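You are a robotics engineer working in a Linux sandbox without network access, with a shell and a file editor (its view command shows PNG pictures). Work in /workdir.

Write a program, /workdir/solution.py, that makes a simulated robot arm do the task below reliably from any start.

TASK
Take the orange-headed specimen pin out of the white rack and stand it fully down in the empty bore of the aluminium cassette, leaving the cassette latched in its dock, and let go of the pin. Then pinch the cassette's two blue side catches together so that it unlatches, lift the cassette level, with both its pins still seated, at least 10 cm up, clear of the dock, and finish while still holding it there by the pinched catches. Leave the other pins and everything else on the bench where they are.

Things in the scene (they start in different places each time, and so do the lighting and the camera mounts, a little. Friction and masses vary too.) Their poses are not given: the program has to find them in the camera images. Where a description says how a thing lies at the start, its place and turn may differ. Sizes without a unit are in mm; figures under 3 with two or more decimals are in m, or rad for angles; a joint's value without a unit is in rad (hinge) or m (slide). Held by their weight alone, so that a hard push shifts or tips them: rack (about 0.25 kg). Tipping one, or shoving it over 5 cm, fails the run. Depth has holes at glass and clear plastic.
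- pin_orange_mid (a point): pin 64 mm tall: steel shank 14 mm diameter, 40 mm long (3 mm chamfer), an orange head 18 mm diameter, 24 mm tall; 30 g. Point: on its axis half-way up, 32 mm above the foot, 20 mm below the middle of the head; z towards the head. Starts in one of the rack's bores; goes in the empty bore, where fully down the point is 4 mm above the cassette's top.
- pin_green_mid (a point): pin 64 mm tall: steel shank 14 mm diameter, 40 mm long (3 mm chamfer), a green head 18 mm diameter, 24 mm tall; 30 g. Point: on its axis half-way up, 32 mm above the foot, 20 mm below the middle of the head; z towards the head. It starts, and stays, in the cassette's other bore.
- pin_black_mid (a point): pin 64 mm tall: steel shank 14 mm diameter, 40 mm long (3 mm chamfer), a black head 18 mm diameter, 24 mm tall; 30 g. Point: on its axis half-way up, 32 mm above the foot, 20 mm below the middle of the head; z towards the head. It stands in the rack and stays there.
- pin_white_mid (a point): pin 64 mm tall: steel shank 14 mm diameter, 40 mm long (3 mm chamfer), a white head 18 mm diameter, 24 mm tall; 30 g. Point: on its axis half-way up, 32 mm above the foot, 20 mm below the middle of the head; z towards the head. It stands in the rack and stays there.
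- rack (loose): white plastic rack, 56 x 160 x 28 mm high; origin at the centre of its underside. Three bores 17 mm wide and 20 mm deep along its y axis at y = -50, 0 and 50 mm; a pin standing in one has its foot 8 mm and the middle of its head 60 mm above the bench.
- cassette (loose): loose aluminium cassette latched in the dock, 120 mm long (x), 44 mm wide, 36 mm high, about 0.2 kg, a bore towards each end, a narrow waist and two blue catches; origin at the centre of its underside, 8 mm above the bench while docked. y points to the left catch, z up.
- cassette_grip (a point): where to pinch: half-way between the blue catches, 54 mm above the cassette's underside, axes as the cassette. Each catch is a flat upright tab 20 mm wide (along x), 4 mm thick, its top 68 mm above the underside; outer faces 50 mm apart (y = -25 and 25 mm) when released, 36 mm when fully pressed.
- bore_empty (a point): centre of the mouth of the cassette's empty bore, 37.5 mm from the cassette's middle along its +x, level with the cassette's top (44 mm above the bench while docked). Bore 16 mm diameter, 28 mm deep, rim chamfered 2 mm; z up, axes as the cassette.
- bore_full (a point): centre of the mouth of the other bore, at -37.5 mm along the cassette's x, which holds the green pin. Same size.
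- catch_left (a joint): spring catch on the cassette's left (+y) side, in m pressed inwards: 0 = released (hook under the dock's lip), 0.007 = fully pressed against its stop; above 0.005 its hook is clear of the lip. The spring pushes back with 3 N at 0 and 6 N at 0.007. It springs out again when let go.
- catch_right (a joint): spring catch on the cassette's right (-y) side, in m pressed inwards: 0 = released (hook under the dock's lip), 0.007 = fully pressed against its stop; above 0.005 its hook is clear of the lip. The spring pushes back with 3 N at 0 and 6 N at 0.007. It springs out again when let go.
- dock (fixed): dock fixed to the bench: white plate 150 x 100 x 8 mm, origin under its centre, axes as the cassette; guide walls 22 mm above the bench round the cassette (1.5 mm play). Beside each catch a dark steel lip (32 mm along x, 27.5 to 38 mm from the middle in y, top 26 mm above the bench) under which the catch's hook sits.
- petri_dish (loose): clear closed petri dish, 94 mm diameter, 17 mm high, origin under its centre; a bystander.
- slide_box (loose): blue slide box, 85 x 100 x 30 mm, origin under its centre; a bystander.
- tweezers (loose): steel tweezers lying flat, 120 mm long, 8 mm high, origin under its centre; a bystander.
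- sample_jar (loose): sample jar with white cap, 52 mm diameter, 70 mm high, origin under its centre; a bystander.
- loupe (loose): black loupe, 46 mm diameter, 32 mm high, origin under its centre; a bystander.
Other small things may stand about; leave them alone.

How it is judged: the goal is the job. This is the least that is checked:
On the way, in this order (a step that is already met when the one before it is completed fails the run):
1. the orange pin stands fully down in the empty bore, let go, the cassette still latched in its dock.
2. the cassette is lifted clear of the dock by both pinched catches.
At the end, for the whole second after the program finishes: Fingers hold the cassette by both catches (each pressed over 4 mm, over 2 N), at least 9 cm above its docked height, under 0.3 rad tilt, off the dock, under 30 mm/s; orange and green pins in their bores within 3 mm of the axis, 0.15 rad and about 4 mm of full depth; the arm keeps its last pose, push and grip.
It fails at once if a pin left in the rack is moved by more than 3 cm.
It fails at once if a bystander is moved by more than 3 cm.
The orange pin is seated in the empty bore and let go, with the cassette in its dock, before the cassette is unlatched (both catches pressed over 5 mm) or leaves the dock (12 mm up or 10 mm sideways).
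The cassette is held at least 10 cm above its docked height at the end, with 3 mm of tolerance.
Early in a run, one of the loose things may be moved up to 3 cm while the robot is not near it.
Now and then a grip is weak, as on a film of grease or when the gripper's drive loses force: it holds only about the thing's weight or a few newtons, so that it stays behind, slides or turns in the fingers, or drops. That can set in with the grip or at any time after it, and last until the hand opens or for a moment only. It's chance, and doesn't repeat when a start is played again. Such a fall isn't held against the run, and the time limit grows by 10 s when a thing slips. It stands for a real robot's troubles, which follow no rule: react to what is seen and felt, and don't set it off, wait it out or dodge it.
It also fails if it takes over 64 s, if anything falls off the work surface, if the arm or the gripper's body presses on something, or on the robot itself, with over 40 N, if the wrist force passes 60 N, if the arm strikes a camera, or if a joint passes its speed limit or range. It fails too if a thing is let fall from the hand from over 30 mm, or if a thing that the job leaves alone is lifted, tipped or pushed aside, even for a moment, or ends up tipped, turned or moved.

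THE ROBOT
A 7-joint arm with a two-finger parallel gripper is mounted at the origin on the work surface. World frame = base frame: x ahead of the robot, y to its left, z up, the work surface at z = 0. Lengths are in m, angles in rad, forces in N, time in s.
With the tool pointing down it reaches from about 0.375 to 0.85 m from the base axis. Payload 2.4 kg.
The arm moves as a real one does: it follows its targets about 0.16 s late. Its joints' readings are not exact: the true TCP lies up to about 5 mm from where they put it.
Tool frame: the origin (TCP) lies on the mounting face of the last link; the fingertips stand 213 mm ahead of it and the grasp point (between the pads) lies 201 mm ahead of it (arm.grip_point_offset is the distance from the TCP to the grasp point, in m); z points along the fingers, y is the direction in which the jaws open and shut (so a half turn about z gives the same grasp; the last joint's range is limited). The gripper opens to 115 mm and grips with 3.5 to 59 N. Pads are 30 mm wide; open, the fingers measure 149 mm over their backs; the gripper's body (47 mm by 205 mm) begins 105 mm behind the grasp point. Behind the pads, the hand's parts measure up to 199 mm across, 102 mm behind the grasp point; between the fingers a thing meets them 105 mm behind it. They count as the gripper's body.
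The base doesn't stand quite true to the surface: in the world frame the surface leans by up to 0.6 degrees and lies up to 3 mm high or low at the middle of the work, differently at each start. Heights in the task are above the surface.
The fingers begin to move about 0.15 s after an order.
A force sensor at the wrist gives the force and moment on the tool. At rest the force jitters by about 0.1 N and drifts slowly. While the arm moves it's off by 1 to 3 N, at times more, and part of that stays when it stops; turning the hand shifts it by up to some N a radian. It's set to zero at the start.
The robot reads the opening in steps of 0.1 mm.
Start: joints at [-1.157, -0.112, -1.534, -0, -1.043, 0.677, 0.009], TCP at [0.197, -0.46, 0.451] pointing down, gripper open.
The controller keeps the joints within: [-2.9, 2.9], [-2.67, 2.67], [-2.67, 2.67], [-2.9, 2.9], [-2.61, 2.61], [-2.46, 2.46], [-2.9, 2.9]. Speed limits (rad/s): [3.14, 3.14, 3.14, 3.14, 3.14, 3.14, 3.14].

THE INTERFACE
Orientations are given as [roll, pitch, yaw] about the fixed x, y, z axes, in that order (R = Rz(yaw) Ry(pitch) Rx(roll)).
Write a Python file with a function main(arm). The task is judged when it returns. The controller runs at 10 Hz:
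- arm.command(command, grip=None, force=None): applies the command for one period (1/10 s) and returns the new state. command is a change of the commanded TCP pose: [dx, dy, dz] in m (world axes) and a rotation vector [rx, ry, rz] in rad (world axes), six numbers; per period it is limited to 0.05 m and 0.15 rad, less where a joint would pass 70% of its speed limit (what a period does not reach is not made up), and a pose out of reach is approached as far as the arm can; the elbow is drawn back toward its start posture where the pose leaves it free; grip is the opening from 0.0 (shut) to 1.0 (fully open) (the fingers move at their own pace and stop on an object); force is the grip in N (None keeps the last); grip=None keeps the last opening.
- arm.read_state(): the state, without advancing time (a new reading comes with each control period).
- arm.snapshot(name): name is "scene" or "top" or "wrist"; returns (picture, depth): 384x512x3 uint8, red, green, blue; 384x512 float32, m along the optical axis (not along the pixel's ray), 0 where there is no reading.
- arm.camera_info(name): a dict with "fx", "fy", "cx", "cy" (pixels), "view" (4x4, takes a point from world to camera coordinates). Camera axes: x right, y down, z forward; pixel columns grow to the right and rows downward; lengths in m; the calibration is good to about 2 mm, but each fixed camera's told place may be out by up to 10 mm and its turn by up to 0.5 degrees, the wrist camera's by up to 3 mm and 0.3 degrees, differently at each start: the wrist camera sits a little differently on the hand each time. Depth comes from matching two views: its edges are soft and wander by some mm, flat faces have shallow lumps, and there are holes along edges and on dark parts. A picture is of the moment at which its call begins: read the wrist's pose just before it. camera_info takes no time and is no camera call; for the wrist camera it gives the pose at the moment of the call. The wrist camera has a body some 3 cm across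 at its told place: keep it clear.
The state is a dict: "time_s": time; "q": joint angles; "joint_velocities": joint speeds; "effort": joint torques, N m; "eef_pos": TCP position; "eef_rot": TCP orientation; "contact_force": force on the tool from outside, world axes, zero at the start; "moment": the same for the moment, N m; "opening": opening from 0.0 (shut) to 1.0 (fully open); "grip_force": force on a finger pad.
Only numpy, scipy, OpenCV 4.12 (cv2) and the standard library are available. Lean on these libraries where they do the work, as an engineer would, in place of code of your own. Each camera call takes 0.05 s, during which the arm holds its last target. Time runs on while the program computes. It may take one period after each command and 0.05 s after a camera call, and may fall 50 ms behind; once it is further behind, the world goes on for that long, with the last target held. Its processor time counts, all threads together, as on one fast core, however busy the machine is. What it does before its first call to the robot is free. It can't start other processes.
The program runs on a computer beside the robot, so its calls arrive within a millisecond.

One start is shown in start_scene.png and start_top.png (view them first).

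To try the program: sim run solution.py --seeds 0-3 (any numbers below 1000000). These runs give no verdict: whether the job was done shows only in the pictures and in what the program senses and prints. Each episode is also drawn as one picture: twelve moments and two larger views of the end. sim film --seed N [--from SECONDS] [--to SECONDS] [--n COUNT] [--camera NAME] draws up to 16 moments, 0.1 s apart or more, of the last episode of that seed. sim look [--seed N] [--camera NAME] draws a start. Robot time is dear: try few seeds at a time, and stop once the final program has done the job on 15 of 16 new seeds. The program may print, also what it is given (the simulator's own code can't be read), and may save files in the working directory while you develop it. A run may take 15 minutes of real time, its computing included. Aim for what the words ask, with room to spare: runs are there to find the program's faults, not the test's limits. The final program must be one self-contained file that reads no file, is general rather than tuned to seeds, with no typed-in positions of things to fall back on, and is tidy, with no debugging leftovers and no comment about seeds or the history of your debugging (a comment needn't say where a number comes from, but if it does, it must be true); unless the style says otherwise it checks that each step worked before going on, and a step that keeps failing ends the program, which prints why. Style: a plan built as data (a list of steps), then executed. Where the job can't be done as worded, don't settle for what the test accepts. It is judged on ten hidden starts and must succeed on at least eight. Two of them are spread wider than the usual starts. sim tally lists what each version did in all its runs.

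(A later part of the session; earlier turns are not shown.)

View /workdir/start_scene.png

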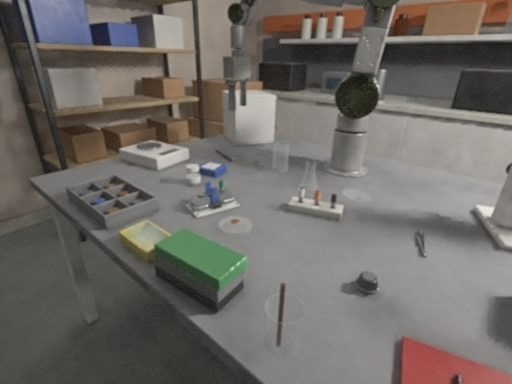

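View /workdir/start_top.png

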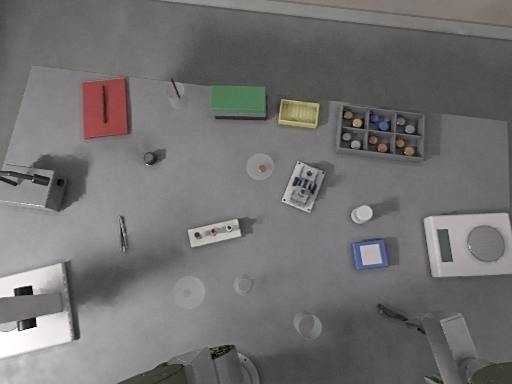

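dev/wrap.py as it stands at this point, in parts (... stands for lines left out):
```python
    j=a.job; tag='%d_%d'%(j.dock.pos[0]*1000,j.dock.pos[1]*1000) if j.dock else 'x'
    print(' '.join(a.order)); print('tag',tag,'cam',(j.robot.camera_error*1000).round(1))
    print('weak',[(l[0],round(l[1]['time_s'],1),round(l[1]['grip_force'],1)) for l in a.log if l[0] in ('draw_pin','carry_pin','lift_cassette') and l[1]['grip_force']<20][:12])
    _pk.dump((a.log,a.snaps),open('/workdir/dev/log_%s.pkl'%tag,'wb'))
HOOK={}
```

```bash
cd /workdir; cat > dev/a.py <<'E'
from lib import *
o=[];pr=[]
for t,st in [('516_227','check_pin'),('544_-132','check_pin'),('480_128','check_pin'),('562_-110','draw_pin'),('480_128','draw_pin'),('630_-106','draw_pin')]:
    log,sn=load(t);s=[x for x in sn if x[0]==st][0];o.append(s[4][...,::-1]);v=view(s)
    if st=='draw_pin':
        L=v.hand.to_local(v.points)*1000;m=(abs(L[:,1])<3)&(abs(L[:,0])<70)&(L[:,2]>-40)&(L[:,2]<70)
        im=np.full((500,512,3),255,np.uint8)
        for p,og in zip(L[m],S.is_orange(v.hsv[m])): cv2.circle(im,(int(256+p[0]*4),int(160+p[2]*4)),1,(0,120,255) if og else (0,0,0),-1)
        pr.append(im)
cv2.imwrite('/workdir/dev/o.png',np.vstack([np.hstack(o[:3]),np.hstack(o[3:]),np.hstack(pr)]))
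E
python3 dev/a.py; python3 dev/log.py 562_-110 grasp draw | tail -12;  python3 dev/log.py 516_227 insert check | tail -36
```

View /workdir/dev/o.png

```text
grasp_pi 6.17 [500.8  14.7  57.5] [ 0.2  0.  -0.3] [-1.4 -0.6 -0.1] 36.0 0.0
grasp_pi 6.27 [501.5  14.8  57.6] [-0.5 -0.  -0.3] [-1.4 -0.2 -0. ] 36.0 0.0
grasp_pi 6.37 [501.4  14.8  57.4] [-0.4 -0.  -0.2] [-1.4 -0.4 -0.2] 36.0 0.0
grasp_pi 6.47 [501.3  14.7  57.3] [0.1 0.  0.1] [-1.3 -0.4 -0. ] 36.0 0.0
grasp_pi 6.57 [501.2  14.8  57.2] [0.1 0.  0.2] [-1.3 -0.3  0.1] 33.3 0.0
grasp_pi 6.67 [501.2  14.7  57. ] [0.2 0.  0.4] [-1.  -0.2  0.1] 22.6 0.0
grasp_pi 6.77 [501.1  14.8  56.9] [0.3 0.  0.5] [-1.2 -0.3 -0. ] 17.3 25.0
grasp_pi 6.87 [501.1  15.   56.9] [ 0.3 -0.2  0.5] [-1.4 -0.4  0.2] 17.3 25.0
draw_pin 6.97 [501.1  15.1  56.8] [ 0.3 -0.3  0.6] [-1.2 -0.4  0. ] 17.8 3.2
draw_pin 7.07 [501.1  15.1  56.9] [ 0.3 -0.4  4.3] [-1.2 -0.6 -0. ] 17.9 1.4
draw_pin 7.17 [498.3  15.   59.3] [ 3.1 -0.3  9.4] [-2.1 -1.  -1.8] 17.9 1.5
draw_pin 7.27 [500.2  15.2  66.4] [ 1.2 -0.5  6.1] [-1.2 -0.3 -0.4] 17.9 1.4
insert_p 15.32 [547.4 203.6  91.7] [0.2 0.1 0.2] [ 1.1 -0.4 -0.8] 17.3 25.0
insert_p 15.42 [547.4 203.6  90.1] [ 0.1  0.1 -0.2] [ 0.8 -0.6 -0. ] 17.3 25.0
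insert_p 15.52 [547.2 203.6  88.1] [ 0.3  0.2 -0.2] [ 0.5 -0.7 -0.9] 17.3 25.0
insert_p 15.62 [547.1 203.6  86.1] [ 0.3  0.2 -0.2] [ 0.5 -0.4 -0.7] 17.3 25.0
insert_p 15.72 [547.1 203.6  84.1] [ 0.3  0.2 -0.2] [ 0.5 -0.8 -0.5] 17.3 25.0
insert_p 15.82 [547.1 203.6  82.1] [ 0.3  0.2 -0.3] [ 0.2 -0.2 -0.8] 17.3 25.0
insert_p 15.92 [547.1 203.6  80.2] [ 0.3  0.1 -0.3] [ 0.8 -0.7 -0.9] 17.3 25.0
insert_p 16.02 [547.1 203.6  78.1] [ 0.3  0.2 -0.3] [ 0.3 -1.  -1. ] 17.3 25.0
insert_p 16.12 [547.  203.6  76.2] [ 0.2  0.2 -0.3] [ 1.  -0.4 -0.8] 17.3 25.0
insert_p 16.22 [547.  203.6  74.2] [ 0.3  0.2 -0.3] [ 0.6 -0.5 -0.9] 17.3 25.0
insert_p 16.32 [546.9 203.4  72.7] [0.3 0.4 0.1] [ 0.7 -0.8 -0.9] 17.3 25.0
insert_p 16.42 [547.1 203.5  71.8] [0.2 0.3 0.1] [ 0.5 -0.3 -0.5] 17.3 25.0
insert_p 16.52 [547.1 203.5  70.8] [0.2 0.3 0.1] [ 0.6 -0.6 -0.5] 17.3 25.0
insert_p 16.62 [547.3 203.6  70.4] [-0.2  0.2 -0.5] [ 0.9 -0.9  2.5] 17.3 25.0
insert_p 16.72 [547.5 203.6  70.3] [-0.3  0.2 -1.4] [-0.4 -0.9  7.6] 17.3 25.0
insert_p 16.82 [548.1 203.9  69.6] [-0.9 -0.1 -0.7] [1.5 0.2 0.7] 20.1 0.0
insert_p 16.92 [546.5 203.3  67.6] [0.7 0.5 1.3] [ 0.2 -0.9 -0.7] 30.7 0.0
insert_p 17.02 [546.9 203.5  67.8] [0.3 0.3 1. ] [ 0.6 -0.4 -0.2] 35.4 0.0
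insert_p 17.12 [546.7 203.3  67.6] [0.5 0.4 1.3] [-0.2 -0.8 -0.4] 36.0 0.0
insert_p 17.22 [546.9 203.5  67.8] [0.2 0.3 1.1] [ 0.6 -0.4  0. ] 36.0 0.0
check_pi 17.32 [546.7 203.4  67.6] [0.4 0.4 1.3] [ 0.5 -0.3 -0.1] 36.0 0.0
check_pi 17.42 [546.3 203.3  68.1] [0.9 0.5 6.6] [ 2.  -0.3 -1.3] 36.0 0.0
check_pi 17.52 [542.8 201.9  77.5] [ 4.4  1.9 12.6] [-1.1 -0.1 -1.9] 36.0 0.0
check_pi 17.62 [547.1 203.5  98. ] [ 0.1  0.3 11. ] [ 1.1 -1.5  0.5] 36.0 0.0
check_pi 17.72 [549.1 204.2 116.6] [-2.  -0.4  7.7] [2.2 0.3 0.7] 36.0 0.0
check_pi 17.82 [548.8 204.3 126.4] [-1.7 -0.5  3.8] [ 0.9 -1.3  1.2] 36.0 0.0
check_pi 17.92 [545.1 205.9 128.7] [-1.3  1.   1.5] [ 0.3 -0.8 -1.3] 38.6 0.0
check_pi 18.02 [538.9 212.  131.6] [-4.8  3.2 -1.4] [ 2.4 -0.2  0.7] 49.4 0.0
check_pi 18.12 [525.6 221.4 130.9] [-5.7  5.4 -0.7] [ 3.5 -0.5 -0.3] 61.5 0.0
check_pi 18.22 [510.1 233.5 130.4] [-6.4  5.5 -0.2] [ 1.  -1.  -1.7] 73.9 0.0
check_pi 18.32 [495.6 244.5 130.6] [-6.5  4.7 -0.4] [-0.7 -0.9 -2.1] 86.2 0.0
check_pi 18.42 [484.1 252.5 130.7] [-5.2  3.4 -0.5] [-0.8 -1.3  0. ] 98.6 0.0
check_pi 18.52 [477.9 256.4 130.4] [-2.7  1.8 -0.2] [ 0.  -0.4 -0.4] 110.7 0.0
check_pi 18.62 [476.  257.4 130. ] [-0.8  0.8  0.2] [ 0.6 -0.3 -0.5] 114.5 0.0
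check_pi 18.72 [475.5 257.4 129.5] [-0.3  0.8  0.7] [ 0.6 -0.4 -0.5] 114.9 0.0
check_pi 18.82 [475.3 257.3 129.3] [-0.2  0.9  0.9] [ 0.6 -0.4 -0.4] 115.0 0.0
```

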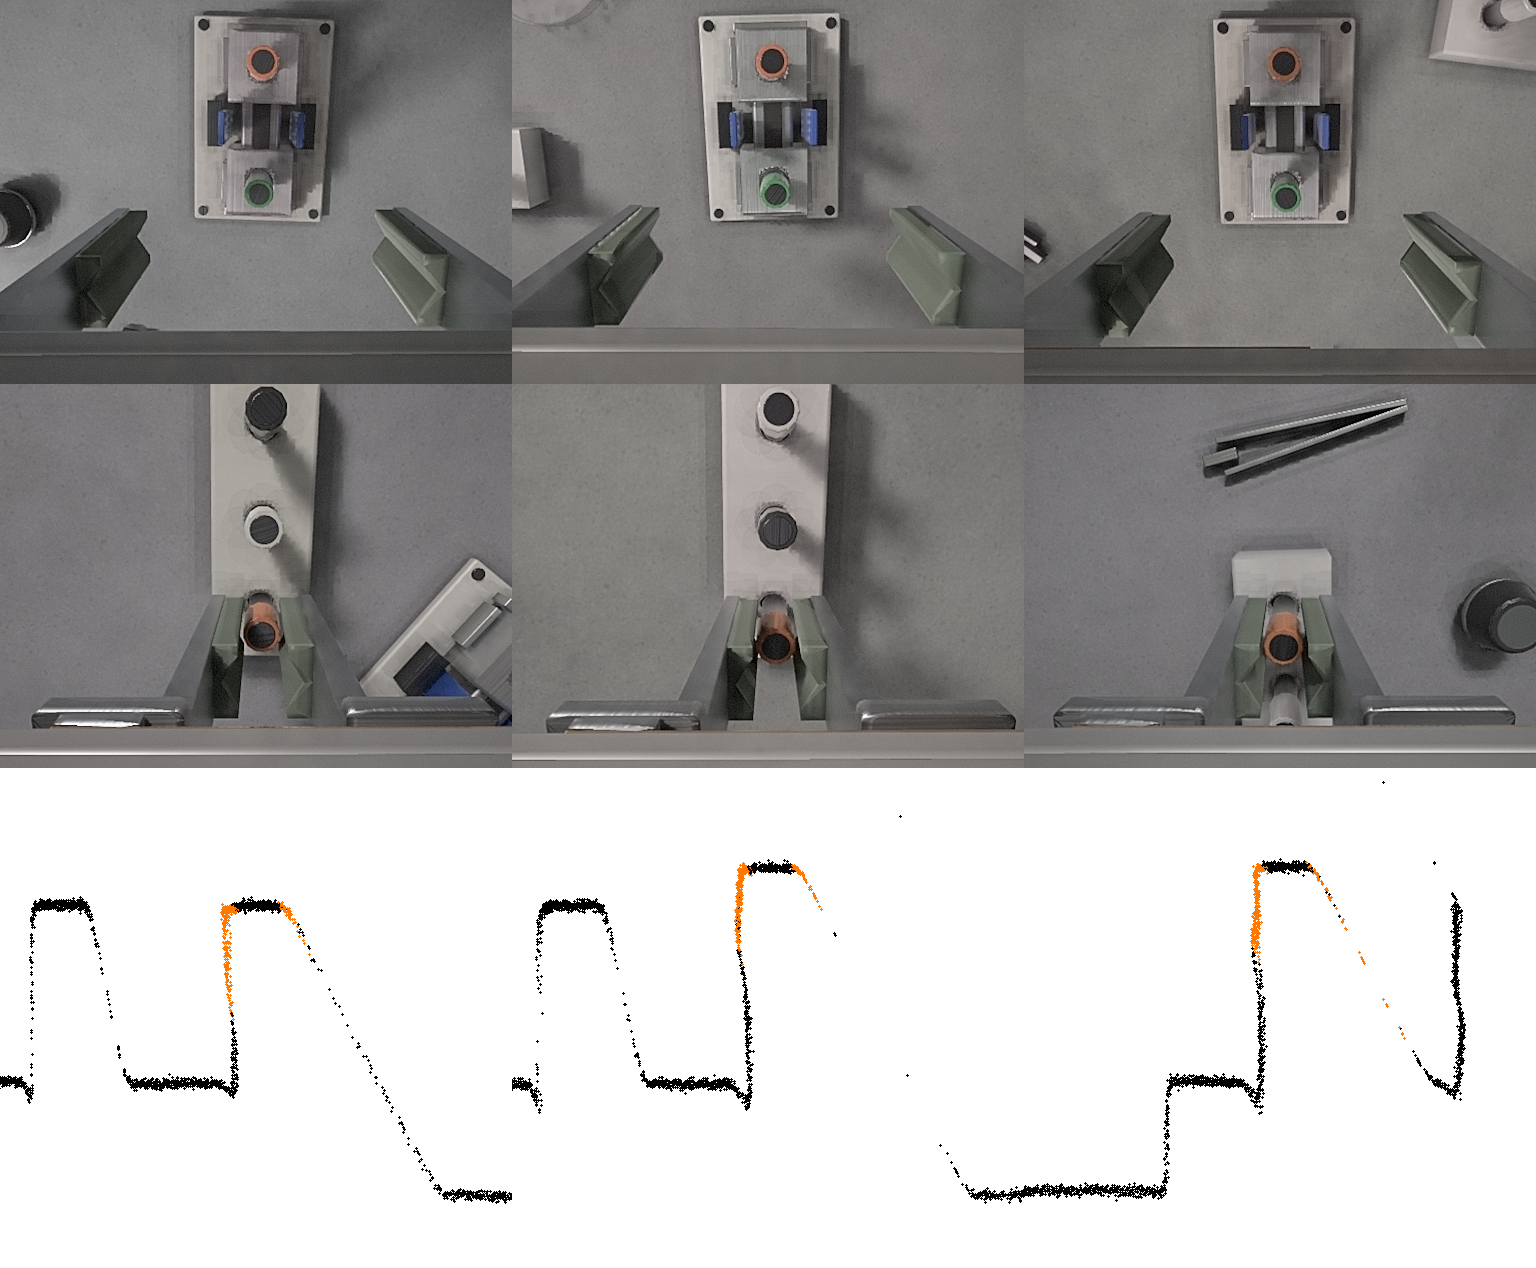

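```bash
cd /workdir; cp solution.py dev/v1.py; cat > solution.py <<'E'
"""Seat the orange pin in the docked cassette, then unlatch the cassette and hold it up.

The job is the list PLAN at the end of the file. Each step checks its own result; when a
check fails, one of the DETOURS puts things right and rejoins the plan.
Lengths are in m, angles in rad, forces in N.
"""
from collections import Counter, namedtuple

import cv2
import numpy as np
from scipy import ndimage
from scipy.optimize import least_squares
from scipy.spatial import cKDTree
from scipy.spatial.transform import Rotation

UP = np.array([0.0, 0.0, 1.0])

# The robot
PERIOD = 0.1
STROKE = 0.115
FINGERTIP = 0.012             # ahead of the grasp point
PAD_BACK = 0.052              # the pads' rear faces, behind the grasp point
PAD_HALF_WIDTH, FINGER_THICKNESS = 0.015, 0.017
GROOVE_DEPTH, GROOVE_HALF_WIDTH = 0.005, 0.010
CAMERA_ASIDE = 0.068          # from the tool axis, towards the tool's -x
WORK_AREA = np.array([0.25, -0.55]), np.array([0.90, 0.55])

# The things
PIN_LENGTH, SHANK_RADIUS = 0.064, 0.007
HEAD_LENGTH, HEAD_RADIUS = 0.024, 0.009
HEAD_MIDDLE = PIN_LENGTH - HEAD_LENGTH / 2
RACK_PIN_TOP = 0.072          # above the bench
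DOCKED_TOP = 0.044            # the cassette's top above the bench
BORE_X, BORE_DEPTH = 0.0375, 0.028
SEATED_PIN_TOP = PIN_LENGTH - BORE_DEPTH
CATCH_ABOVE_TOP = 0.018       # where to pinch, above the cassette's top
UNLATCHED_GAP = 0.039         # across the catches, with both hooks clear
ORANGE, GREEN = (3, 22), (45, 90)   # hue ranges

# How the job is done
PIN_HOLD = 0.015              # the grasp point below the pin's top
PIN_FORCE, CATCH_FORCE = 25.0, 30.0
PIN_GAP, CATCH_GAP = 0.036, 0.072
LOOK_HEIGHT = 0.145           # of the grasp point above the bench
CARRY_HEIGHT = 0.155
LIFT = 0.125


class StepFailed(Exception):
    """A check did not pass; `detour`, if given, replaces the step's usual remedy."""

    def __init__(self, why, detour=None):
        super().__init__(why)
        self.detour = detour


def require(condition, why, detour=None):
    if not condition:
        raise StepFailed(why, detour)


# ---------------------------------------------------------------- geometry

class Pose(namedtuple("Pose", "pos rot")):
    def to_world(self, local):
        return self.pos + self.rot.apply(local)

    def to_local(self, world):
        return (world - self.pos) @ self.rot.as_matrix()

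    @property
    def yaw(self):
        return azimuth(self.rot.apply([1, 0, 0]))


class Pin(namedtuple("Pin", "head axis")):
    """The middle of a pin's head and the direction from its foot to its head."""

    @property
    def foot(self):
        return self.head - HEAD_MIDDLE * self.axis

    def distance(self, points):
        """Signed distance of points from the pin's surface."""
        along = (points - self.head) @ self.axis
        radial = np.linalg.norm(points - self.head - np.outer(along, self.axis), axis=1)
        head = np.c_[radial - HEAD_RADIUS, abs(along) - HEAD_LENGTH / 2]
        shank = np.c_[radial - SHANK_RADIUS, abs(along + HEAD_MIDDLE - PIN_LENGTH / 2) - PIN_LENGTH / 2]
        return np.minimum(box_distance(head), box_distance(shank))


def box_distance(beyond):
    """Signed distance from a box, given how far each point lies beyond its faces."""
    return np.linalg.norm(np.maximum(beyond, 0), axis=1) + np.minimum(beyond.max(axis=1), 0)


def azimuth(vector):
    return np.arctan2(vector[1], vector[0])


def direction(heading, elevation=0.0):
    return np.r_[np.cos(elevation) * np.array([np.cos(heading), np.sin(heading)]), np.sin(elevation)]


def spacing(points, centre):
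    """Distance along the bench."""
    return np.linalg.norm(points[..., :2] - centre[:2], axis=-1)


def turn_onto(source, goal):
    return Rotation.align_vectors([goal], [source])[0]


def pointing_down(yaw, point):
    """Tool turn for `yaw` or its half turn, whichever keeps the last joint nearer mid-range."""
    middle = np.pi + azimuth(point)
    yaw = middle + (yaw - middle + np.pi / 2) % np.pi - np.pi / 2
    return Rotation.from_euler("xyz", [np.pi, 0, yaw])


def hand_clearance(hand, gap, obstacles):
    """Least distance from the fingers, the gripper's body, the camera and the wrist to the points."""
    local = hand.to_local(obstacles)
    parts = [([0, 0, -0.0465], [PAD_HALF_WIDTH, gap / 2 + FINGER_THICKNESS, 0.0585]),
             ([0, 0, -0.150], [0.024, 0.103, 0.048]),
             ([-CAMERA_ASIDE, 0, -0.185], [0.020, 0.030, 0.020]),
             ([0, 0, -0.300], [0.060, 0.060, 0.100])]
    return min(box_distance(abs(local - centre) - half).min(initial=np.inf) for centre, half in parts)


# ---------------------------------------------------------------- robot

class View(namedtuple("View", "points hsv hand")):
    """The pixels that have depth, as world points with their colours, and the hand's pose."""

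    def coloured(self, hues):
        hue, saturation, value = self.hsv.T
        return (hue >= hues[0]) & (hue <= hues[1]) & (saturation > 85) & (value > 25)


class Robot:
    """Moves and senses in terms of the grasp point."""

    def __init__(self, arm):
        self.arm = arm
        self.offset = arm.grip_point_offset * UP
        self.state = arm.read_state()
        self.target = self.home = self.pose
        self.camera_error = np.zeros(3)

    @property
    def pose(self):
        rot = Rotation.from_euler("xyz", self.state["eef_rot"])
        return Pose(self.state["eef_pos"] + rot.apply(self.offset), rot)

    @property
    def gap(self):
        return self.state["opening"] * STROKE

    @property
    def grip_force(self):
        return self.state["grip_force"]

    @property
    def force(self):
        return np.array(self.state["contact_force"])

    def send(self, pos, rot=None, gap=None, force=None):
        """Spend one period heading for a nearby pose."""
        old = self.target
        rot = old.rot if rot is None else rot
        shift = (pos - rot.apply(self.offset)) - (old.pos - old.rot.apply(self.offset))
        turn = (rot * old.rot.inv()).as_rotvec()
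        grip = None if gap is None else gap / STROKE
        self.state = self.arm.command(np.r_[shift, turn], grip=grip, force=force)
        self.target = Pose(np.array(pos), rot)

    def hold(self, periods=1):
        for _ in range(periods):
            self.send(self.target.pos)

    def settle(self):
        """Wait in free space for the arm to stop, and take where it stands as its target."""
        for _ in range(10):
            before = self.pose.pos
            self.hold()
            if np.linalg.norm(self.pose.pos - before) < 0.0005:
                break
        self.target = self.pose

    def move(self, pos, rot=None, speed=0.25, gap=None, watch=None):
        """Move smoothly, on an arc round the base; `watch` is called every period."""
        start = self.target
        turn = np.zeros(3) if rot is None else (rot * start.rot.inv()).as_rotvec()
        ends = np.array([[np.hypot(*p[:2]), azimuth(p), p[2]] for p in (start.pos, pos)])
        swing = ends[1, 1] - ends[0, 1]
        if abs(turn[2] - swing) > np.pi:   # the short way round would wind up the last joint
            turn *= 1 - 2 * np.pi / np.linalg.norm(turn)
        distance = np.linalg.norm(pos - start.pos)
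        angle = max(np.linalg.norm(turn), abs(turn[2] - swing))
        seconds = max(distance / speed, angle / 0.85, 2 * np.sqrt(distance), 0.2)
        phases = np.linspace(0, np.pi, int(np.ceil(seconds / PERIOD)) + 1)[1:]
        for share in (1 - np.cos(phases)) / 2:
            radius, heading, z = ends[0] + share * (ends[1] - ends[0])
            self.send(radius * direction(heading) + z * UP, Rotation.from_rotvec(share * turn) * start.rot, gap)
            if watch:
                watch()

    def arrive(self, pos, rot=None, tolerance=0.001, **options):
        """Move in free space, then take out what error is left."""
        rot = self.target.rot if rot is None else rot

        def error():
            return max(np.linalg.norm(self.pose.pos - pos), 0.1 * (self.pose.rot * rot.inv()).magnitude())

        self.move(pos, rot, **options)
        self.settle()
        if error() > tolerance:
            self.move(pos, rot)
            self.hold(2)
        require(error() < tolerance + 0.006, "the arm did not reach its goal")

    def rise_to(self, z, **options):
        if self.target.pos[2] < z - 0.005:
            self.move(np.r_[self.target.pos[:2], z], **options)

    def feel_down(self, stages, touch=3.0):
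        """Descend through (distance, speed) stages, yielding sideways; True if something stops the hand."""
        readings = []
        for _ in range(2):
            self.hold()
            readings.append(self.force)
        zero = np.mean(readings, axis=0)
        stalled = 0
        for distance, speed in stages:
            while distance > 0:
                push = self.force - zero
                sideways = np.linalg.norm(push[:2])
                give = np.clip(0.00015 * (sideways - 1.5), 0, 0.0006)
                shift = give * np.r_[push[:2], 0] / max(sideways, 1.0)
                stalled = stalled + 1 if push[2] > touch else 0
                if stalled > 4:
                    return True
                if not stalled:
                    shift -= speed * PERIOD * UP
                    distance -= speed * PERIOD
                self.send(self.target.pos + shift)
        return False

    def set_fingers(self, gap, force=None):
        """Open or close, and wait until the fingers have stopped."""
        self.send(self.target.pos, gap=gap, force=force)
        for count in range(25):
            before = self.gap
            self.hold()
            if count >= 2 and abs(self.gap - before) < 0.0003:
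                break

    def look(self, camera="wrist"):
        self.state = self.arm.read_state()
        hand, info = self.pose, self.arm.camera_info(camera)
        picture, depth = self.arm.snapshot(camera)
        rows, cols = np.nonzero(depth)
        z = depth[rows, cols]
        local = np.c_[(cols - info["cx"]) / info["fx"] * z, (rows - info["cy"]) / info["fy"] * z, z]
        to_world = np.linalg.inv(info["view"])
        points = local @ to_world[:3, :3].T + to_world[:3, 3]
        if camera == "wrist":
            points -= hand.rot.apply(self.camera_error)
        keep = slice(None) if camera == "wrist" else in_work_area(points)
        return View(points[keep], cv2.cvtColor(picture, cv2.COLOR_RGB2HSV)[rows, cols][keep], hand)


# ---------------------------------------------------------------- perception

def in_work_area(points):
    low, high = WORK_AREA
    return ((points[:, :2] > low) & (points[:, :2] < high)).all(axis=1)


def fit_pads(view, gap):
    """Where the wrist camera sees the grasp point, in the tool frame, from the pads' grooves."""
    local = view.hand.to_local(view.points)
    x, y, z = local.T
    faces = local[(z > -0.039) & (z < 0) & (abs(x) < 0.013) & (abs(abs(y) - gap / 2 - 0.002) < 0.006)]
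    require(len(faces) > 500, "the wrist camera does not see the pads")

    def misfit(p):
        groove = GROOVE_DEPTH * np.maximum(1 - abs(faces[:, 0] - p[0]) / GROOVE_HALF_WIDTH, 0)
        return abs(faces[:, 1] - p[1]) - gap / 2 - p[2] - groove

    dx, dy, _ = least_squares(misfit, np.zeros(3), loss="cauchy", f_scale=0.0005, x_scale=0.001).x
    rear = ((abs(z + PAD_BACK) < 0.012) & (abs(abs(x - dx) - 0.008) < 0.003)
            & (abs(abs(y - dy) - gap / 2 - 0.005) < 0.0015))
    require(rear.sum() > 50, "the wrist camera does not see the pads' rear faces")
    return np.array([dx, dy, np.median(z[rear]) + PAD_BACK])


class Bench:
    """The bench's plane as one view shows it."""

    def __init__(self, view):
        sample = view.points[::11]
        sample = sample[abs(sample[:, 2]) < 0.03]
        require(len(sample) > 500, "too little of the bench is in view")
        terms = np.c_[sample[:, :2], np.ones(len(sample))]
        self.plane = np.array([0, 0, np.median(sample[:, 2])])
        for band in (0.012, 0.006, 0.003):
            near = abs(sample[:, 2] - terms @ self.plane) < band
            self.plane = np.linalg.lstsq(terms[near], sample[near, 2], rcond=None)[0]

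    def height(self, points):
        return points[..., 2] - points[..., :2] @ self.plane[:2] - self.plane[2]

    def under(self, point):
        return np.r_[point[:2], point[:2] @ self.plane[:2] + self.plane[2]]

    def things(self, view):
        """A sample of the points on whatever stands on the bench, short of the hand's height."""
        height = self.height(view.points)
        return view.points[(height > 0.006) & (height < LOOK_HEIGHT - 0.025)][::3]


def rack_relief(x, y):
    height = 0.028 * ((abs(x) < 0.028) & (abs(y) < 0.080))
    for bore in (-0.05, 0, 0.05):
        height[np.hypot(x, y - bore) < HEAD_RADIUS] = RACK_PIN_TOP
    return height, (abs(x) < 0.045) & (abs(y) < 0.097)


def dock_relief(x, y):
    x_size, y_size = abs(x), abs(y)
    height = 0.008 * ((x_size < 0.075) & (y_size < 0.050))
    height[(x_size < 0.065) & (y_size < 0.027)] = 0.022
    height[(x_size < 0.016) & (y_size < 0.038)] = 0.026
    height[(x_size < 0.060) & (y_size < 0.022)] = DOCKED_TOP
    height[(x_size < 0.010) & (abs(y_size - 0.023) < 0.004)] = 0.070
    height[np.hypot(x + BORE_X, y) < HEAD_RADIUS] = DOCKED_TOP + SEATED_PIN_TOP
    return height, (x_size < 0.085) & (y_size < 0.060)


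class Template:
    """A thing's height map at a range of turns, to be matched against the bench's."""

    CELL, HALF, TURN_STEP, WORST_RMS = 0.004, 26, np.radians(6), 0.014

    def __init__(self, name, relief, turn_range):
        self.name = name
        self.turned = []
        x, y = np.mgrid[-self.HALF:self.HALF + 1, -self.HALF:self.HALF + 1] * self.CELL
        for yaw in np.arange(0, turn_range, self.TURN_STEP):
            c, s = np.cos(yaw), np.sin(yaw)
            height, mask = relief(c * x + s * y, c * y - s * x)
            self.turned.append((yaw, cv2.GaussianBlur(np.float32(height), (0, 0), 0.8), np.float32(mask)))

    def find(self, view, bench, near=None):
        """The pose on the bench that fits best, close to `near` or else anywhere."""
        low, high = WORK_AREA if near is None else (near[:2] - 0.16, near[:2] + 0.16)
        shape = np.ceil((high - low) / self.CELL).astype(int)
        cells = np.floor((view.points[:, :2] - low) / self.CELL).astype(int)
        heights = bench.height(view.points)
        keep = (cells >= 0).all(axis=1) & (cells < shape).all(axis=1) & (heights < 0.1)
        index = np.ravel_multi_index(cells[keep].T, shape)
        counts = np.bincount(index, minlength=shape.prod()).reshape(shape)
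        sums = np.bincount(index, heights[keep], shape.prod()).reshape(shape)
        nearest = ndimage.distance_transform_edt(counts == 0, return_distances=False, return_indices=True)
        relief = np.float32(sums / np.maximum(counts, 1))[tuple(nearest)]
        matches = []
        for yaw, height, mask in self.turned:
            cost = cv2.matchTemplate(relief, height, cv2.TM_SQDIFF, mask=mask) / mask.sum()
            matches.append((cost.min(), yaw, np.unravel_index(cost.argmin(), cost.shape)))
        cost, yaw, corner = min(matches)
        require(cost < self.WORST_RMS ** 2, f"nothing in view has the shape of the {self.name}")
        centre = low + (np.array(corner) + self.HALF + 0.5) * self.CELL
        return Pose(bench.under(centre), Rotation.from_euler("z", yaw))


RACK = Template("rack", rack_relief, np.pi)
DOCK = Template("docked cassette", dock_relief, 2 * np.pi)


def cassette_distance(local):
    """Signed distance from the cassette's two bored end blocks; origin in the middle of its top."""
    folded = np.c_[abs(local[:, 0]) - BORE_X, local[:, 1], local[:, 2] + 0.018]
    block = box_distance(abs(folded) - [0.0225, 0.022, 0.018])
    return np.maximum(block, 0.0085 - np.hypot(folded[:, 0], folded[:, 1]))


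def rough_cassette_top(view, dock):
    """The level and slope of the cassette's top, for a cassette that lies over `dock`."""
    x, y, z = dock.to_local(view.points).T
    on_top = (abs(abs(x) - BORE_X) < 0.018) & (abs(y) < 0.018) & (np.hypot(abs(x) - BORE_X, y) > 0.014)
    ends = [z[on_top & (side * x > 0) & (z < 0.1)] for side in (-1, 1)]
    require(min(map(len, ends)) > 50, "the cassette's ends are not both in view")
    back, front = map(np.median, ends)
    pitch = Rotation.from_euler("y", np.arctan2(back - front, 2 * BORE_X))
    return Pose(dock.pos + (back + front) / 2 * UP, dock.rot * pitch)


def fit_cassette(view, pose):
    """Refine the pose of the cassette's top against the points on it and just below its edges."""
    points = view.points[np.linalg.norm(view.points - pose.pos, axis=1) < 0.085]
    for _ in range(6):
        local = pose.to_local(points)
        x, y, z = local.T
        near = local[(abs(abs(x) - 0.040) < 0.027) & (abs(y) < 0.030) & (z > -0.008) & (z < 0.004)
                     & (np.hypot(x + BORE_X, y) > 0.016)][::2]
        require(len(near) > 400, "too little of the cassette's top is in view")
        fit = least_squares(
            lambda p: cassette_distance(Pose(p[:3], Rotation.from_rotvec(p[3:])).to_local(near)),
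            np.zeros(6), loss="soft_l1", f_scale=0.001, x_scale=[0.001] * 3 + [0.02] * 3, ftol=1e-3)
        pose = Pose(pose.to_world(fit.x[:3]), pose.rot * Rotation.from_rotvec(fit.x[3:]))
        if np.linalg.norm(fit.x[:3]) < 0.0004:
            break
    require(np.median(abs(fit.fun)) < 0.0015, "the cassette's shape does not fit what is seen")
    return pose


def cassette_sag(view):
    """How far the cassette's end under the wrist camera hangs below its place in the hand."""
    x, y, z = view.hand.to_local(view.points).T
    patch = (x > -0.055) & (x < -0.022) & (abs(abs(y) - 0.016) < 0.003) & (z > -0.01)
    return np.median(z[patch]) - CATCH_ABOVE_TOP if patch.sum() > 50 else np.inf


def find_pin_top(view, near, radius, hues=ORANGE):
    """The middle of the top of an upright head of that colour close to `near`, or None."""
    points = view.points
    around = (spacing(points, near) < radius) & (abs(points[:, 2] - near[2]) < 0.03)
    coloured = points[around & view.coloured(hues)]
    if len(coloured) < 20:
        return None
    top = np.median(coloured, axis=0)
    for _ in range(3):
        head = points[around & (spacing(points, top) < 0.013)]
        if len(head) < 50:
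            return None
        level = np.percentile(head[:, 2], 80)
        top = np.r_[head[head[:, 2] > level - 0.004, :2].mean(axis=0), level]
    return top


def fit_held_pin(view, expected_axis, floor):
    """The pin between the pads, in the tool frame; what lies below the level `floor` is ignored."""
    local = view.hand.to_local(view.points)
    between = ((abs(local[:, 1]) < 0.003) & (np.linalg.norm(local, axis=1) < 0.08)
               & (local[:, 2] > -0.045) & (view.points[:, 2] > floor))
    orange = local[between & (local[:, 2] < 0.04) & view.coloured(ORANGE)]
    require(len(orange) > 20, "no orange head is seen between the fingers")
    head = np.median(orange, axis=0) * [1, 0, 1] + [0.004, 0, 0.006]
    points = local[between]
    points = points[Pin(head, expected_axis).distance(points) < 0.02]

    def placed(p):
        return Pin(np.array([p[0], 0, p[1]]), np.array([np.sin(p[2]), 0, -np.cos(p[2])]))

    lean = np.arctan2(expected_axis[0], -expected_axis[2])
    fits = [least_squares(lambda p: placed(p).distance(points), [head[0], head[2], lean + turn],
                          loss="cauchy", f_scale=0.001, x_scale=[0.001, 0.001, 0.03], ftol=1e-3)
            for turn in (-0.4, 0, 0.4)]
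    best = min(fits, key=lambda fit: fit.cost)
    require(np.median(abs(best.fun)) < 0.0015, "the pin's shape does not fit what is in the hand")
    return placed(best.x)


def fit_lying_pin(view, bench, near):
    """The orange pin lying close to `near`, in the world frame."""
    raised = (bench.height(view.points) > 0.005) & (spacing(view.points, near) < 0.12)
    orange = view.points[raised & view.coloured(ORANGE) & (spacing(view.points, near) < 0.05)]
    require(len(orange) > 100, "no orange head lies here")
    head = np.median(orange, axis=0) - 0.006 * UP
    points = view.points[raised & (np.linalg.norm(view.points - head, axis=1) < PIN_LENGTH)]

    def placed(p):
        return Pin(p[:3], direction(p[3], p[4]))

    guesses = [np.r_[head, heading, elevation]
               for heading in np.radians(np.arange(0, 360, 10)) for elevation in (-0.25, 0.03, 0.3)]
    guess = max(guesses, key=lambda p: np.sum(abs(placed(p).distance(points[::4])) < 0.002))
    points = points[placed(guess).distance(points) < 0.005]
    pin = placed(least_squares(lambda p: placed(p).distance(points), guess, loss="cauchy",
                               f_scale=0.001, x_scale=[0.001] * 3 + [0.03] * 2, ftol=1e-3).x)
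    on_shank = (abs(pin.distance(points)) < 0.0015) & ((points - pin.head) @ pin.axis < -0.025)
    require(on_shank.sum() > 100, "the orange thing here is not the pin")
    return pin


# ---------------------------------------------------------------- what is known

class Job:
    """The robot and what it has found out so far."""

    def __init__(self, arm):
        self.robot = Robot(arm)
        self.bench = self.rack = self.dock = None
        self.cassette = None        # the middle of its top
        self.docked_level = None    # of that point, while the cassette is in the dock
        self.clutter = None         # points on the things on the bench
        self.decoys = None          # orange points that are not the pin
        self.pin_place = None       # where to look for the pin
        self.pin_top = self.pin_turn = self.lying_pin = self.held_pin = None
        self.pinch = None           # the hand's pose on the catches
        self.pinch_sag = None

    @property
    def bore(self):
        return self.cassette.to_world([BORE_X, 0, 0])

    @property
    def cassette_turn(self):
        """Tool turn square to the cassette, jaws across it."""
        return turn_onto(UP, self.cassette.rot.apply(UP)) * pointing_down(self.cassette.yaw, self.cassette.pos)

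    def look_at(self, point, yaw, height=LOOK_HEIGHT, gap=STROKE):
        """Bring the wrist camera nearly over a point and take a view."""
        robot = self.robot
        rot = pointing_down(yaw, point)
        goal = self.bench.under(point) + height * UP + rot.apply([CAMERA_ASIDE - 0.020, 0, 0])
        robot.rise_to(goal[2])
        if robot.target.pos[2] > goal[2] + 0.06:
            robot.move(goal + 0.06 * UP, rot, speed=0.3, gap=gap)
        robot.arrive(goal, rot, tolerance=0.01, gap=gap)
        view = robot.look()
        self.bench = Bench(view)
        self.clutter = np.r_[self.clutter[spacing(self.clutter, point) > 0.09], self.bench.things(view)]
        return view

    def look_at_cassette(self, **options):
        view = self.look_at(self.dock.pos, self.dock.yaw, **options)
        dock = DOCK.find(view, self.bench, self.dock.pos)
        green = find_pin_top(view, dock.pos + (DOCKED_TOP + SEATED_PIN_TOP) * UP, 0.06, GREEN)
        require(green is not None, "the green pin is not seen in the cassette")
        if dock.to_local(green)[0] > 0:
            dock = Pose(dock.pos, dock.rot * Rotation.from_euler("z", np.pi))
        self.dock, self.cassette = dock, fit_cassette(view, rough_cassette_top(view, dock))
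        return view

    def is_seated(self, top, bore_x):
        """Whether a pin whose top is seen there stands fully down in that bore."""
        if top is None:
            return False
        error = self.cassette.to_local(top) - [bore_x, 0, SEATED_PIN_TOP]
        return np.linalg.norm(error[:2]) < 0.006 and abs(error[2]) < 0.0025

    def require_pin_in_hand(self):
        if self.robot.gap < SHANK_RADIUS:
            self.pin_place = self.robot.pose.pos
            raise StepFailed("the pin has left the fingers", search_for_pin)

    def measure_held_pin(self, floor):
        self.require_pin_in_hand()
        self.held_pin = fit_held_pin(self.robot.look(), self.held_pin.axis, floor)
        return self.held_pin

    def hand_for_upright_pin(self, foot, rot, axis=UP):
        """The hand's pose, near the turn `rot`, that puts the held pin on `foot` along `axis`."""
        rot = turn_onto(rot.apply(self.held_pin.axis), axis) * rot
        return Pose(foot - rot.apply(self.held_pin.foot), rot)


# ---------------------------------------------------------------- steps of the plan

def survey(job):
    """Find the rack and the dock roughly, from the top camera."""
    view = job.robot.look("top")
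    job.bench = Bench(view)
    job.rack = RACK.find(view, job.bench)
    job.dock = DOCK.find(view, job.bench)
    job.clutter = job.bench.things(view)
    job.decoys = view.points[view.coloured(ORANGE) & (spacing(view.points, job.rack.pos) > 0.08)]
    job.robot.settle()


def calibrate_camera(job):
    robot = job.robot
    error = robot.camera_error + fit_pads(robot.look(), robot.gap)
    require(np.linalg.norm(error) < 0.008, "the pads are not where the wrist camera should see them")
    robot.camera_error = error


def measure_cassette(job):
    job.look_at_cassette()
    job.docked_level = job.cassette.pos[2]
    require(abs(job.bench.height(job.cassette.pos) - DOCKED_TOP) < 0.004, "the cassette is not in its dock")


def locate_pin(job):
    view = job.look_at(job.rack.pos, job.rack.yaw + np.pi / 2)
    job.rack = RACK.find(view, job.bench, job.rack.pos)
    job.pin_top = find_pin_top(view, job.rack.pos + RACK_PIN_TOP * UP, 0.07)
    job.pin_turn = pointing_down(job.rack.yaw + np.pi / 2, job.rack.pos)
    require(job.pin_top is not None, "no orange pin stands in the rack")


def grasp_pin(job):
    robot = job.robot
    job.pin_place = job.pin_top
    robot.move(np.r_[job.pin_top[:2], robot.target.pos[2] - 0.02], job.pin_turn, gap=PIN_GAP)
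    robot.arrive(job.pin_top + 0.03 * UP, tolerance=0.005)
    top = find_pin_top(robot.look(), job.pin_top, 0.02)
    require(top is not None and np.linalg.norm(top - job.pin_top) < 0.006, "the pin has moved")
    job.pin_top = top
    robot.arrive(top - PIN_HOLD * UP, job.pin_turn, speed=0.08)
    robot.set_fingers(0, PIN_FORCE)
    require(abs(robot.gap - 2 * HEAD_RADIUS) < 0.002, "the fingers did not close on the pin's head")
    job.held_pin = Pin((HEAD_LENGTH / 2 - PIN_HOLD) * UP, -UP)


def draw_pin(job):
    """Lift the pin, making sure that it follows the hand before its foot leaves the bore."""
    robot = job.robot
    gripped_at = job.held_pin.head[2]
    floor = job.pin_top[2] - SEATED_PIN_TOP + 0.004

    def require_firm_grip():
        slide = job.measure_held_pin(floor).head[2] - gripped_at
        require(slide < 0.005 and robot.grip_force > PIN_FORCE / 2, "the grip on the pin is weak")

    robot.move(robot.target.pos + 0.015 * UP, speed=0.025)
    require_firm_grip()
    robot.rise_to(job.dock.pos[2] + CARRY_HEIGHT, speed=0.1, watch=job.require_pin_in_hand)
    require_firm_grip()


def carry_pin(job):
    robot = job.robot
    robot.move(np.r_[job.bore[:2], job.dock.pos[2] + CARRY_HEIGHT], job.cassette_turn,
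               watch=job.require_pin_in_hand)
    job.pin_place = job.bore
    job.measure_held_pin(job.bore[2] + SEATED_PIN_TOP + 0.004)


def insert_pin(job):
    robot = job.robot
    axis, floor = job.cassette.rot.apply(UP), job.bore[2] + 0.004
    for height in (0.012, 0.004):
        hand = job.hand_for_upright_pin(job.bore + height * axis, job.cassette_turn, axis)
        robot.arrive(*hand, speed=0.12, watch=job.require_pin_in_hand)
        job.measure_held_pin(floor)
    robot.feel_down([(0.008, 0.010), (BORE_DEPTH - 0.009, 0.020), (0.009, 0.010)])
    head = robot.pose.to_world(job.measure_held_pin(floor).head)
    depth = HEAD_MIDDLE - job.cassette.to_local(head)[2]
    require(depth > BORE_DEPTH - 0.006, "the pin did not go down the bore")
    robot.set_fingers(PIN_GAP)


def check_pins(job):
    view = job.look_at_cassette()
    orange, green = (find_pin_top(view, job.cassette.to_world([x, 0, SEATED_PIN_TOP]), 0.02, hues)
                     for x, hues in ((BORE_X, ORANGE), (-BORE_X, GREEN)))
    require(job.is_seated(green, -BORE_X), "the green pin is not fully down in its bore")
    require(job.is_seated(orange, BORE_X), "the orange pin is not fully down in its bore", examine_pin)


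def pinch_catches(job):
    robot = job.robot
    job.pinch = Pose(job.cassette.to_world([0, 0, CATCH_ABOVE_TOP]), job.cassette_turn)
    robot.move(job.pinch.to_world([0, 0, -0.05]), job.pinch.rot, gap=CATCH_GAP)
    robot.arrive(*job.pinch, speed=0.08)
    robot.set_fingers(0, CATCH_FORCE)
    job.pinch_sag = cassette_sag(robot.look())
    require(abs(job.pinch_sag) < 0.005, "the cassette is not where it should be in the hand")
    require_cassette_held(job)


def require_cassette_held(job):
    robot = job.robot
    slide = cassette_sag(robot.look()) - job.pinch_sag
    require(0.025 < robot.gap < UNLATCHED_GAP, "the catches are not pinched")
    require(robot.grip_force > CATCH_FORCE / 2, "the grip on the catches is weak")
    require(abs(slide) < 0.004, "the cassette slides in the fingers")


def lift_cassette(job):
    robot = job.robot

    def watch():
        require(robot.force[2] > -20, "the cassette is caught in the dock")
        require_cassette_held(job)

    robot.move(robot.target.pos + 0.022 * UP, speed=0.03, watch=watch)
    robot.move(np.r_[robot.target.pos[:2], job.docked_level + CATCH_ABOVE_TOP + LIFT],
               pointing_down(job.cassette.yaw, job.cassette.pos), speed=0.12, watch=watch)
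    robot.settle()


def check_hold(job):
    view = job.robot.look()
    in_hand = Pose(job.pinch.to_local(job.cassette.pos), job.pinch.rot.inv() * job.cassette.rot)
    cassette = fit_cassette(view, Pose(view.hand.to_world(in_hand.pos), view.hand.rot * in_hand.rot))
    rise, tilt = cassette.pos[2] - job.docked_level, np.arccos(min(cassette.rot.apply(UP)[2], 1.0))
    require(rise > LIFT - 0.015 and tilt < 0.1, "the cassette is not held high and level")
    require_cassette_held(job)
    print(f"Holding the cassette {1000 * rise:.0f} mm up, {np.degrees(tilt):.1f} degrees from level.")


# ---------------------------------------------------------------- detours

def put_pin_back(job):
    """Lower the pin to where it was grasped, if it is still in the fingers, and let go."""
    robot = job.robot
    if SHANK_RADIUS < robot.gap < 2 * HEAD_RADIUS + 0.002:
        travel = robot.target.pos[2] - (job.pin_top[2] - PIN_HOLD)
        clear = travel - BORE_DEPTH - HEAD_LENGTH
        if clear > 0:
            robot.move(robot.target.pos - clear * UP, watch=job.require_pin_in_hand)
        robot.feel_down([(travel - max(clear, 0), 0.025)])
    robot.set_fingers(PIN_GAP)


def remeasure_bore(job):
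    """Back off with the pin and take a fresh look at the cassette."""
    robot = job.robot
    job.require_pin_in_hand()
    robot.move(robot.target.pos + 0.02 * UP, speed=0.03)
    job.look_at_cassette(height=CARRY_HEIGHT, gap=None)


def search_for_pin(job):
    """Look for a new orange thing: from over where the pin was lost, then with the arm out of the way."""
    robot = job.robot
    robot.set_fingers(PIN_GAP)

    def views():
        yield job.look_at(job.pin_place, robot.target.yaw, height=0.22)
        robot.arrive(*robot.home, tolerance=0.01, speed=0.35)
        yield robot.look("top")
        yield robot.look("scene")

    for view in views():
        orange = view.points[view.coloured(ORANGE) & (abs(job.bench.height(view.points) - 0.05) < 0.05)]
        orange = orange[cKDTree(job.decoys).query(orange)[0] > 0.03]
        neighbours = cKDTree(orange).query_ball_point(orange, 0.012, return_length=True)
        if neighbours.max(initial=0) >= 6:
            job.pin_place = orange[neighbours.argmax()]
            return
    raise StepFailed("the orange pin is nowhere to be seen")


def examine_pin(job):
    """Look closely at a pin that was put back or lost, and go on according to how it rests."""
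    robot = job.robot
    view = job.look_at(job.pin_place, robot.target.yaw)
    top = find_pin_top(view, job.bench.under(job.pin_place) + 0.08 * UP, 0.04)
    if job.is_seated(top, BORE_X):
        return check_pins
    if top is not None and job.bench.height(top) > PIN_LENGTH - 0.005:
        others = job.clutter[spacing(job.clutter, top) > 0.02]
        turns = [pointing_down(robot.target.yaw + turn, top) for turn in np.radians([0, 30, -30, 60, -60, 90])]
        room = [min(hand_clearance(Pose(top - PIN_HOLD * UP, rot), PIN_GAP, others), 0.015) for rot in turns]
        require(max(room) > 0.003, "there is no room for the fingers beside the pin")
        job.pin_top, job.pin_turn = top, turns[np.argmax(room)]
        return grasp_pin
    for _ in range(8):
        before = fit_lying_pin(view, job.bench, job.pin_place)
        robot.hold(2)
        view = robot.look()
        job.lying_pin = fit_lying_pin(view, job.bench, before.head)
        job.pin_place = job.lying_pin.head
        if np.linalg.norm(job.lying_pin.head - before.head) < 0.001:
            job.clutter = np.r_[job.clutter[spacing(job.clutter, job.pin_place) > 0.09], job.bench.things(view)]
            return pick_up_lying_pin
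    raise StepFailed("the pin keeps rolling")


def pick_up_lying_pin(job):
    """Pinch the head with a corner of the pads, the hand leaning so that it can turn the pin upright."""
    robot, pin = job.robot, job.lying_pin
    job.clutter = job.clutter[pin.distance(job.clutter) > 0.008]
    heading = azimuth(pin.axis)
    along, jaws = direction(heading), direction(heading + np.pi / 2)
    grasps = []
    for lean in np.radians([45, 35, 25]):
        rot = Rotation.from_rotvec(lean * jaws) * pointing_down(heading, pin.head)
        corner = FINGERTIP * rot.apply(UP) + PAD_HALF_WIDTH * (np.cos(lean) * along - np.sin(lean) * UP)
        grasps.append(Pose(pin.head - 0.007 * UP - corner, rot))
    grasps = [hand for hand in grasps if hand_clearance(hand, PIN_GAP, job.clutter) > 0.003]
    require(grasps, "there is no room for the hand at the lying pin")
    hand = grasps[0]
    robot.move(hand.pos + LOOK_HEIGHT * UP, hand.rot, gap=PIN_GAP)
    robot.arrive(hand.pos + 0.02 * UP, hand.rot, speed=0.15)
    seen = fit_lying_pin(robot.look(), job.bench, pin.head)
    require(np.linalg.norm(seen.head - pin.head) < 0.012, "the pin has rolled away")
    robot.arrive(hand.pos + (seen.head - pin.head) + 0.005 * UP)
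    robot.feel_down([(0.005, 0.010)])
    robot.set_fingers(0, PIN_FORCE)
    require(abs(robot.gap - 2 * HEAD_RADIUS) < 0.002, "the fingers did not close on the pin's head")
    job.held_pin = Pin(hand.to_local(pin.head), hand.rot.inv().apply(pin.axis))
    robot.rise_to(hand.pos[2] + CARRY_HEIGHT, speed=0.15, watch=job.require_pin_in_hand)
    job.measure_held_pin(hand.pos[2] + 0.09)


def stand_pin_up(job):
    """Turn the pin upright and stand it on a free patch of the bench, to be grasped from above."""
    robot = job.robot
    options = []
    for reach in (0, 0.05, 0.10):
        for heading in np.radians(np.arange(0, 360, 45) if reach else [0]):
            spot = job.bench.under(job.pin_place + reach * direction(heading))
            if spacing(job.clutter, spot).min() < 0.045 or not 0.42 < np.hypot(*spot[:2]) < 0.72:
                continue
            for turn in np.radians([0, 40, -40, 80, -80]):
                rot = Rotation.from_euler("xyz", [np.pi, 0, np.pi + azimuth(spot) + turn])
                hand = job.hand_for_upright_pin(spot, rot)
                effort = (hand.rot * robot.target.rot.inv()).magnitude() + 10 * reach
                options.append((effort, spot, hand))
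    options.sort(key=lambda option: option[0])
    spot, hand = next(((spot, hand) for _, spot, hand in options
                       if hand_clearance(hand, PIN_GAP, job.clutter[::3]) > 0.02), (None, None))
    require(spot is not None, "there is no free place to stand the pin")
    robot.move(hand.pos + 0.10 * UP, hand.rot, watch=job.require_pin_in_hand)
    job.pin_place = spot
    robot.arrive(hand.pos + 0.02 * UP, hand.rot, speed=0.15, watch=job.require_pin_in_hand)
    view = robot.look()
    job.bench = Bench(view)
    job.held_pin = fit_held_pin(view, job.held_pin.axis, spot[2] + 0.01)
    robot.arrive(*job.hand_for_upright_pin(job.bench.under(spot) + 0.004 * UP, hand.rot))
    require(robot.feel_down([(0.010, 0.006)], touch=1.5), "the pin's foot did not meet the bench")
    robot.set_fingers(PIN_GAP + 0.01)
    robot.move(robot.target.to_world([0, 0, -0.05]), speed=0.08)


def put_cassette_back(job):
    """Lower the cassette into the dock, if it is still in the fingers, and let go."""
    robot = job.robot
    sag = cassette_sag(robot.look())
    if robot.gap > 0.025 and sag < 0.03:
        seat = job.pinch.pos + max(sag, 0) * UP
        if robot.target.pos[2] > seat[2] + 0.03:
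            robot.move(seat + 0.025 * UP, job.pinch.rot)
        robot.feel_down([(robot.target.pos[2] - seat[2], 0.02)], touch=5.0)
    robot.set_fingers(CATCH_GAP)


# ---------------------------------------------------------------- the plan

# `remedy` follows a failed check, until the step has failed `tries` times. After a success comes
# the step that the action returns, or else `then`, or else the next step of the plan.
Step = namedtuple("Step", "action remedy tries then", defaults=[None])

PLAN = [
    Step(survey, remedy=survey, tries=3),
    Step(calibrate_camera, remedy=calibrate_camera, tries=3),
    Step(measure_cassette, remedy=measure_cassette, tries=3),
    Step(locate_pin, remedy=locate_pin, tries=3),
    Step(grasp_pin, remedy=put_pin_back, tries=4),
    Step(draw_pin, remedy=put_pin_back, tries=4),
    Step(carry_pin, remedy=remeasure_bore, tries=3),
    Step(insert_pin, remedy=remeasure_bore, tries=4),
    Step(check_pins, remedy=check_pins, tries=4),
    Step(pinch_catches, remedy=put_cassette_back, tries=4),
    Step(lift_cassette, remedy=put_cassette_back, tries=4),
    Step(check_hold, remedy=put_cassette_back, tries=3),
]

DETOURS = [
    Step(put_pin_back, remedy=search_for_pin, tries=3, then=examine_pin),
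    Step(remeasure_bore, remedy=remeasure_bore, tries=3, then=carry_pin),
    Step(search_for_pin, remedy=search_for_pin, tries=2, then=examine_pin),
    Step(examine_pin, remedy=search_for_pin, tries=4),
    Step(pick_up_lying_pin, remedy=search_for_pin, tries=3, then=stand_pin_up),
    Step(stand_pin_up, remedy=stand_pin_up, tries=3, then=examine_pin),
    Step(put_cassette_back, remedy=put_cassette_back, tries=2, then=check_pins),
]


def main(arm):
    job = Job(arm)
    steps = {step.action: step for step in PLAN + DETOURS}
    following = {step.action: after.action for step, after in zip(PLAN, PLAN[1:])}
    failures = Counter()
    action = PLAN[0].action
    while action:
        step = steps[action]
        try:
            action = step.action(job) or step.then or following.get(action)
        except StepFailed as failure:
            failures[action] += 1
            print(f"{action.__name__} failed: {failure}.")
            if failures[action] == step.tries:
                print(f"Giving up after {step.tries} failures of this step.")
                return
            action = failure.detour or step.remedy
    print("Done.")
E
cat > dev/wrap.py <<'E'

# ---- dev wrapper
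import pickle as _pk, traceback as _tb, sys as _sys
class _Arm:
    def __init__(s,a): s.a=a; s.grip_point_offset=a.grip_point_offset; s.log=[]; s.snaps=[]; s.job=None; s.order=[]; s.last=None; s.n=0; s.mem={}
    def where(s):
        f=_sys._getframe()
        while f and f.f_back.f_code is not _main.__code__: f=f.f_back
        if f is not s.last: s.last=f; s.n=0; s.order.append('%s@%.1f'%(f.f_code.co_name,s.a.read_state()['time_s']))
        return f.f_code.co_name
    def read_state(s): return s.a.read_state()
    def camera_info(s,n): return s.a.camera_info(n)
    def command(s,c,grip=None,force=None):
        w=s.where(); s.n+=1
        c,grip,force=HOOK(s,w,c,grip,force)
        st=s.a.command(c,grip=grip,force=force); s.log.append((w,st,s.job.robot.target.pos.copy(),grip)); return st
    def snapshot(s,n):
        st=s.a.read_state();i=s.a.camera_info(n);r=s.a.snapshot(n);s.snaps.append((s.where(),n,st,i,r[0],r[1],s.job.robot.camera_error.copy()));return r
_main=main;_J=Job
def HOOK(s,w,c,grip,force): return c,grip,force
def main(arm):
    global Job
    a=_Arm(arm)
    def Job(x):
        a.job=_J(x);return a.job
    try: _main(a)
    except Exception: print(_tb.format_exc())
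    j=a.job; tag='%d_%d'%(j.dock.pos[0]*1000,j.dock.pos[1]*1000) if j.dock else 'x'
    print(' '.join(a.order)); print('tag',tag,'cam',(j.robot.camera_error*1000).round(1),'qmax',np.abs([l[1]['q'] for l in a.log]).max(0).round(1))
    print('weak',[(l[0],round(l[1]['time_s'],1),round(l[1]['grip_force'],1)) for l in a.log if l[0] in ('draw_pin','carry_pin','lift_cassette') and l[1]['grip_force']<20][:6])
    _pk.dump((a.log,a.snaps),open('/workdir/dev/log_%s.pkl'%tag,'wb'))
E
cat > dev/a.py <<'E'
from lib import *
import glob
for f in glob.glob('/workdir/dev/log_*.pkl'):
    t=f.split('log_')[1][:-4];log,sn=load(t);print(t)
    for s in sn:
        v=view(s)
        try:
            if s[0] in('draw_pin','carry_pin','insert_pin'):
                p=S.fit_held_pin(v,-S.UP,.05);print('  ',s[0],p.head*1000,p.foot*1000,p.axis[0]*57)
        except S.StepFailed as e: print('  ',s[0],e)
E
python3 dev/a.py
```

```text
492_59
   draw_pin [ 1.8  0.  -3.4] [ 2.3  0.  48.6] -0.5546371611059906
   draw_pin [ 1.9  0.  -3.4] [ 3.2  0.  48.6] -1.4536554660188508
   carry_pin [ 1.8  0.  -3.4] [ 2.7  0.  48.6] -0.8932584345308885
480_128
   draw_pin [ 1.6  0.  -2.9] [ 0.6  0.  49.1] 1.0561714347553255
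   draw_pin [ 1.6  0.  -2.8] [ 1.9  0.  49.2] -0.35900910390806146
   carry_pin [ 1.4  0.  -2.7] [ 1.9  0.  49.3] -0.5713362069482666
516_227
   draw_pin [ 2.7  0.  -2.6] [ 2.2  0.  49.4] 0.5508692592298421
   draw_pin [ 2.4  0.  -2.6] [ 2.4  0.  49.4] -0.06472261847741141
   carry_pin [ 2.4  0.  -2.5] [ 2.4  0.  49.5] -0.048063052508963346
544_-132
   draw_pin [ 2.8  0.  -3.6] [ 0.7  0.  48.4] 2.243331929200497
   draw_pin [ 3.   0.  -3.6] [ 0.9  0.  48.4] 2.2449040047028554
   carry_pin [ 3.   0.  -3.6] [ 1.2  0.  48.4] 1.955101113859895
630_-106
   draw_pin [ 2.8  0.  -3.1] [ 1.   0.  48.8] 1.973684035322784
465_-294
468_-292
   carry_pin [ 1.1  0.  -1.9] [-1.  0. 50.] 2.3131899471575594
   carry_pin [ 0.8  0.  -1.9] [-0.4  0.  50.1] 1.4148854155741923
   insert_pin [ 1.3  0.  -1.9] [-0.7  0.  50.1] 2.197201664381324
562_-110
   draw_pin [1.5 0.  6.6] [ 3.4  0.  58.6] -2.155502657525561
```

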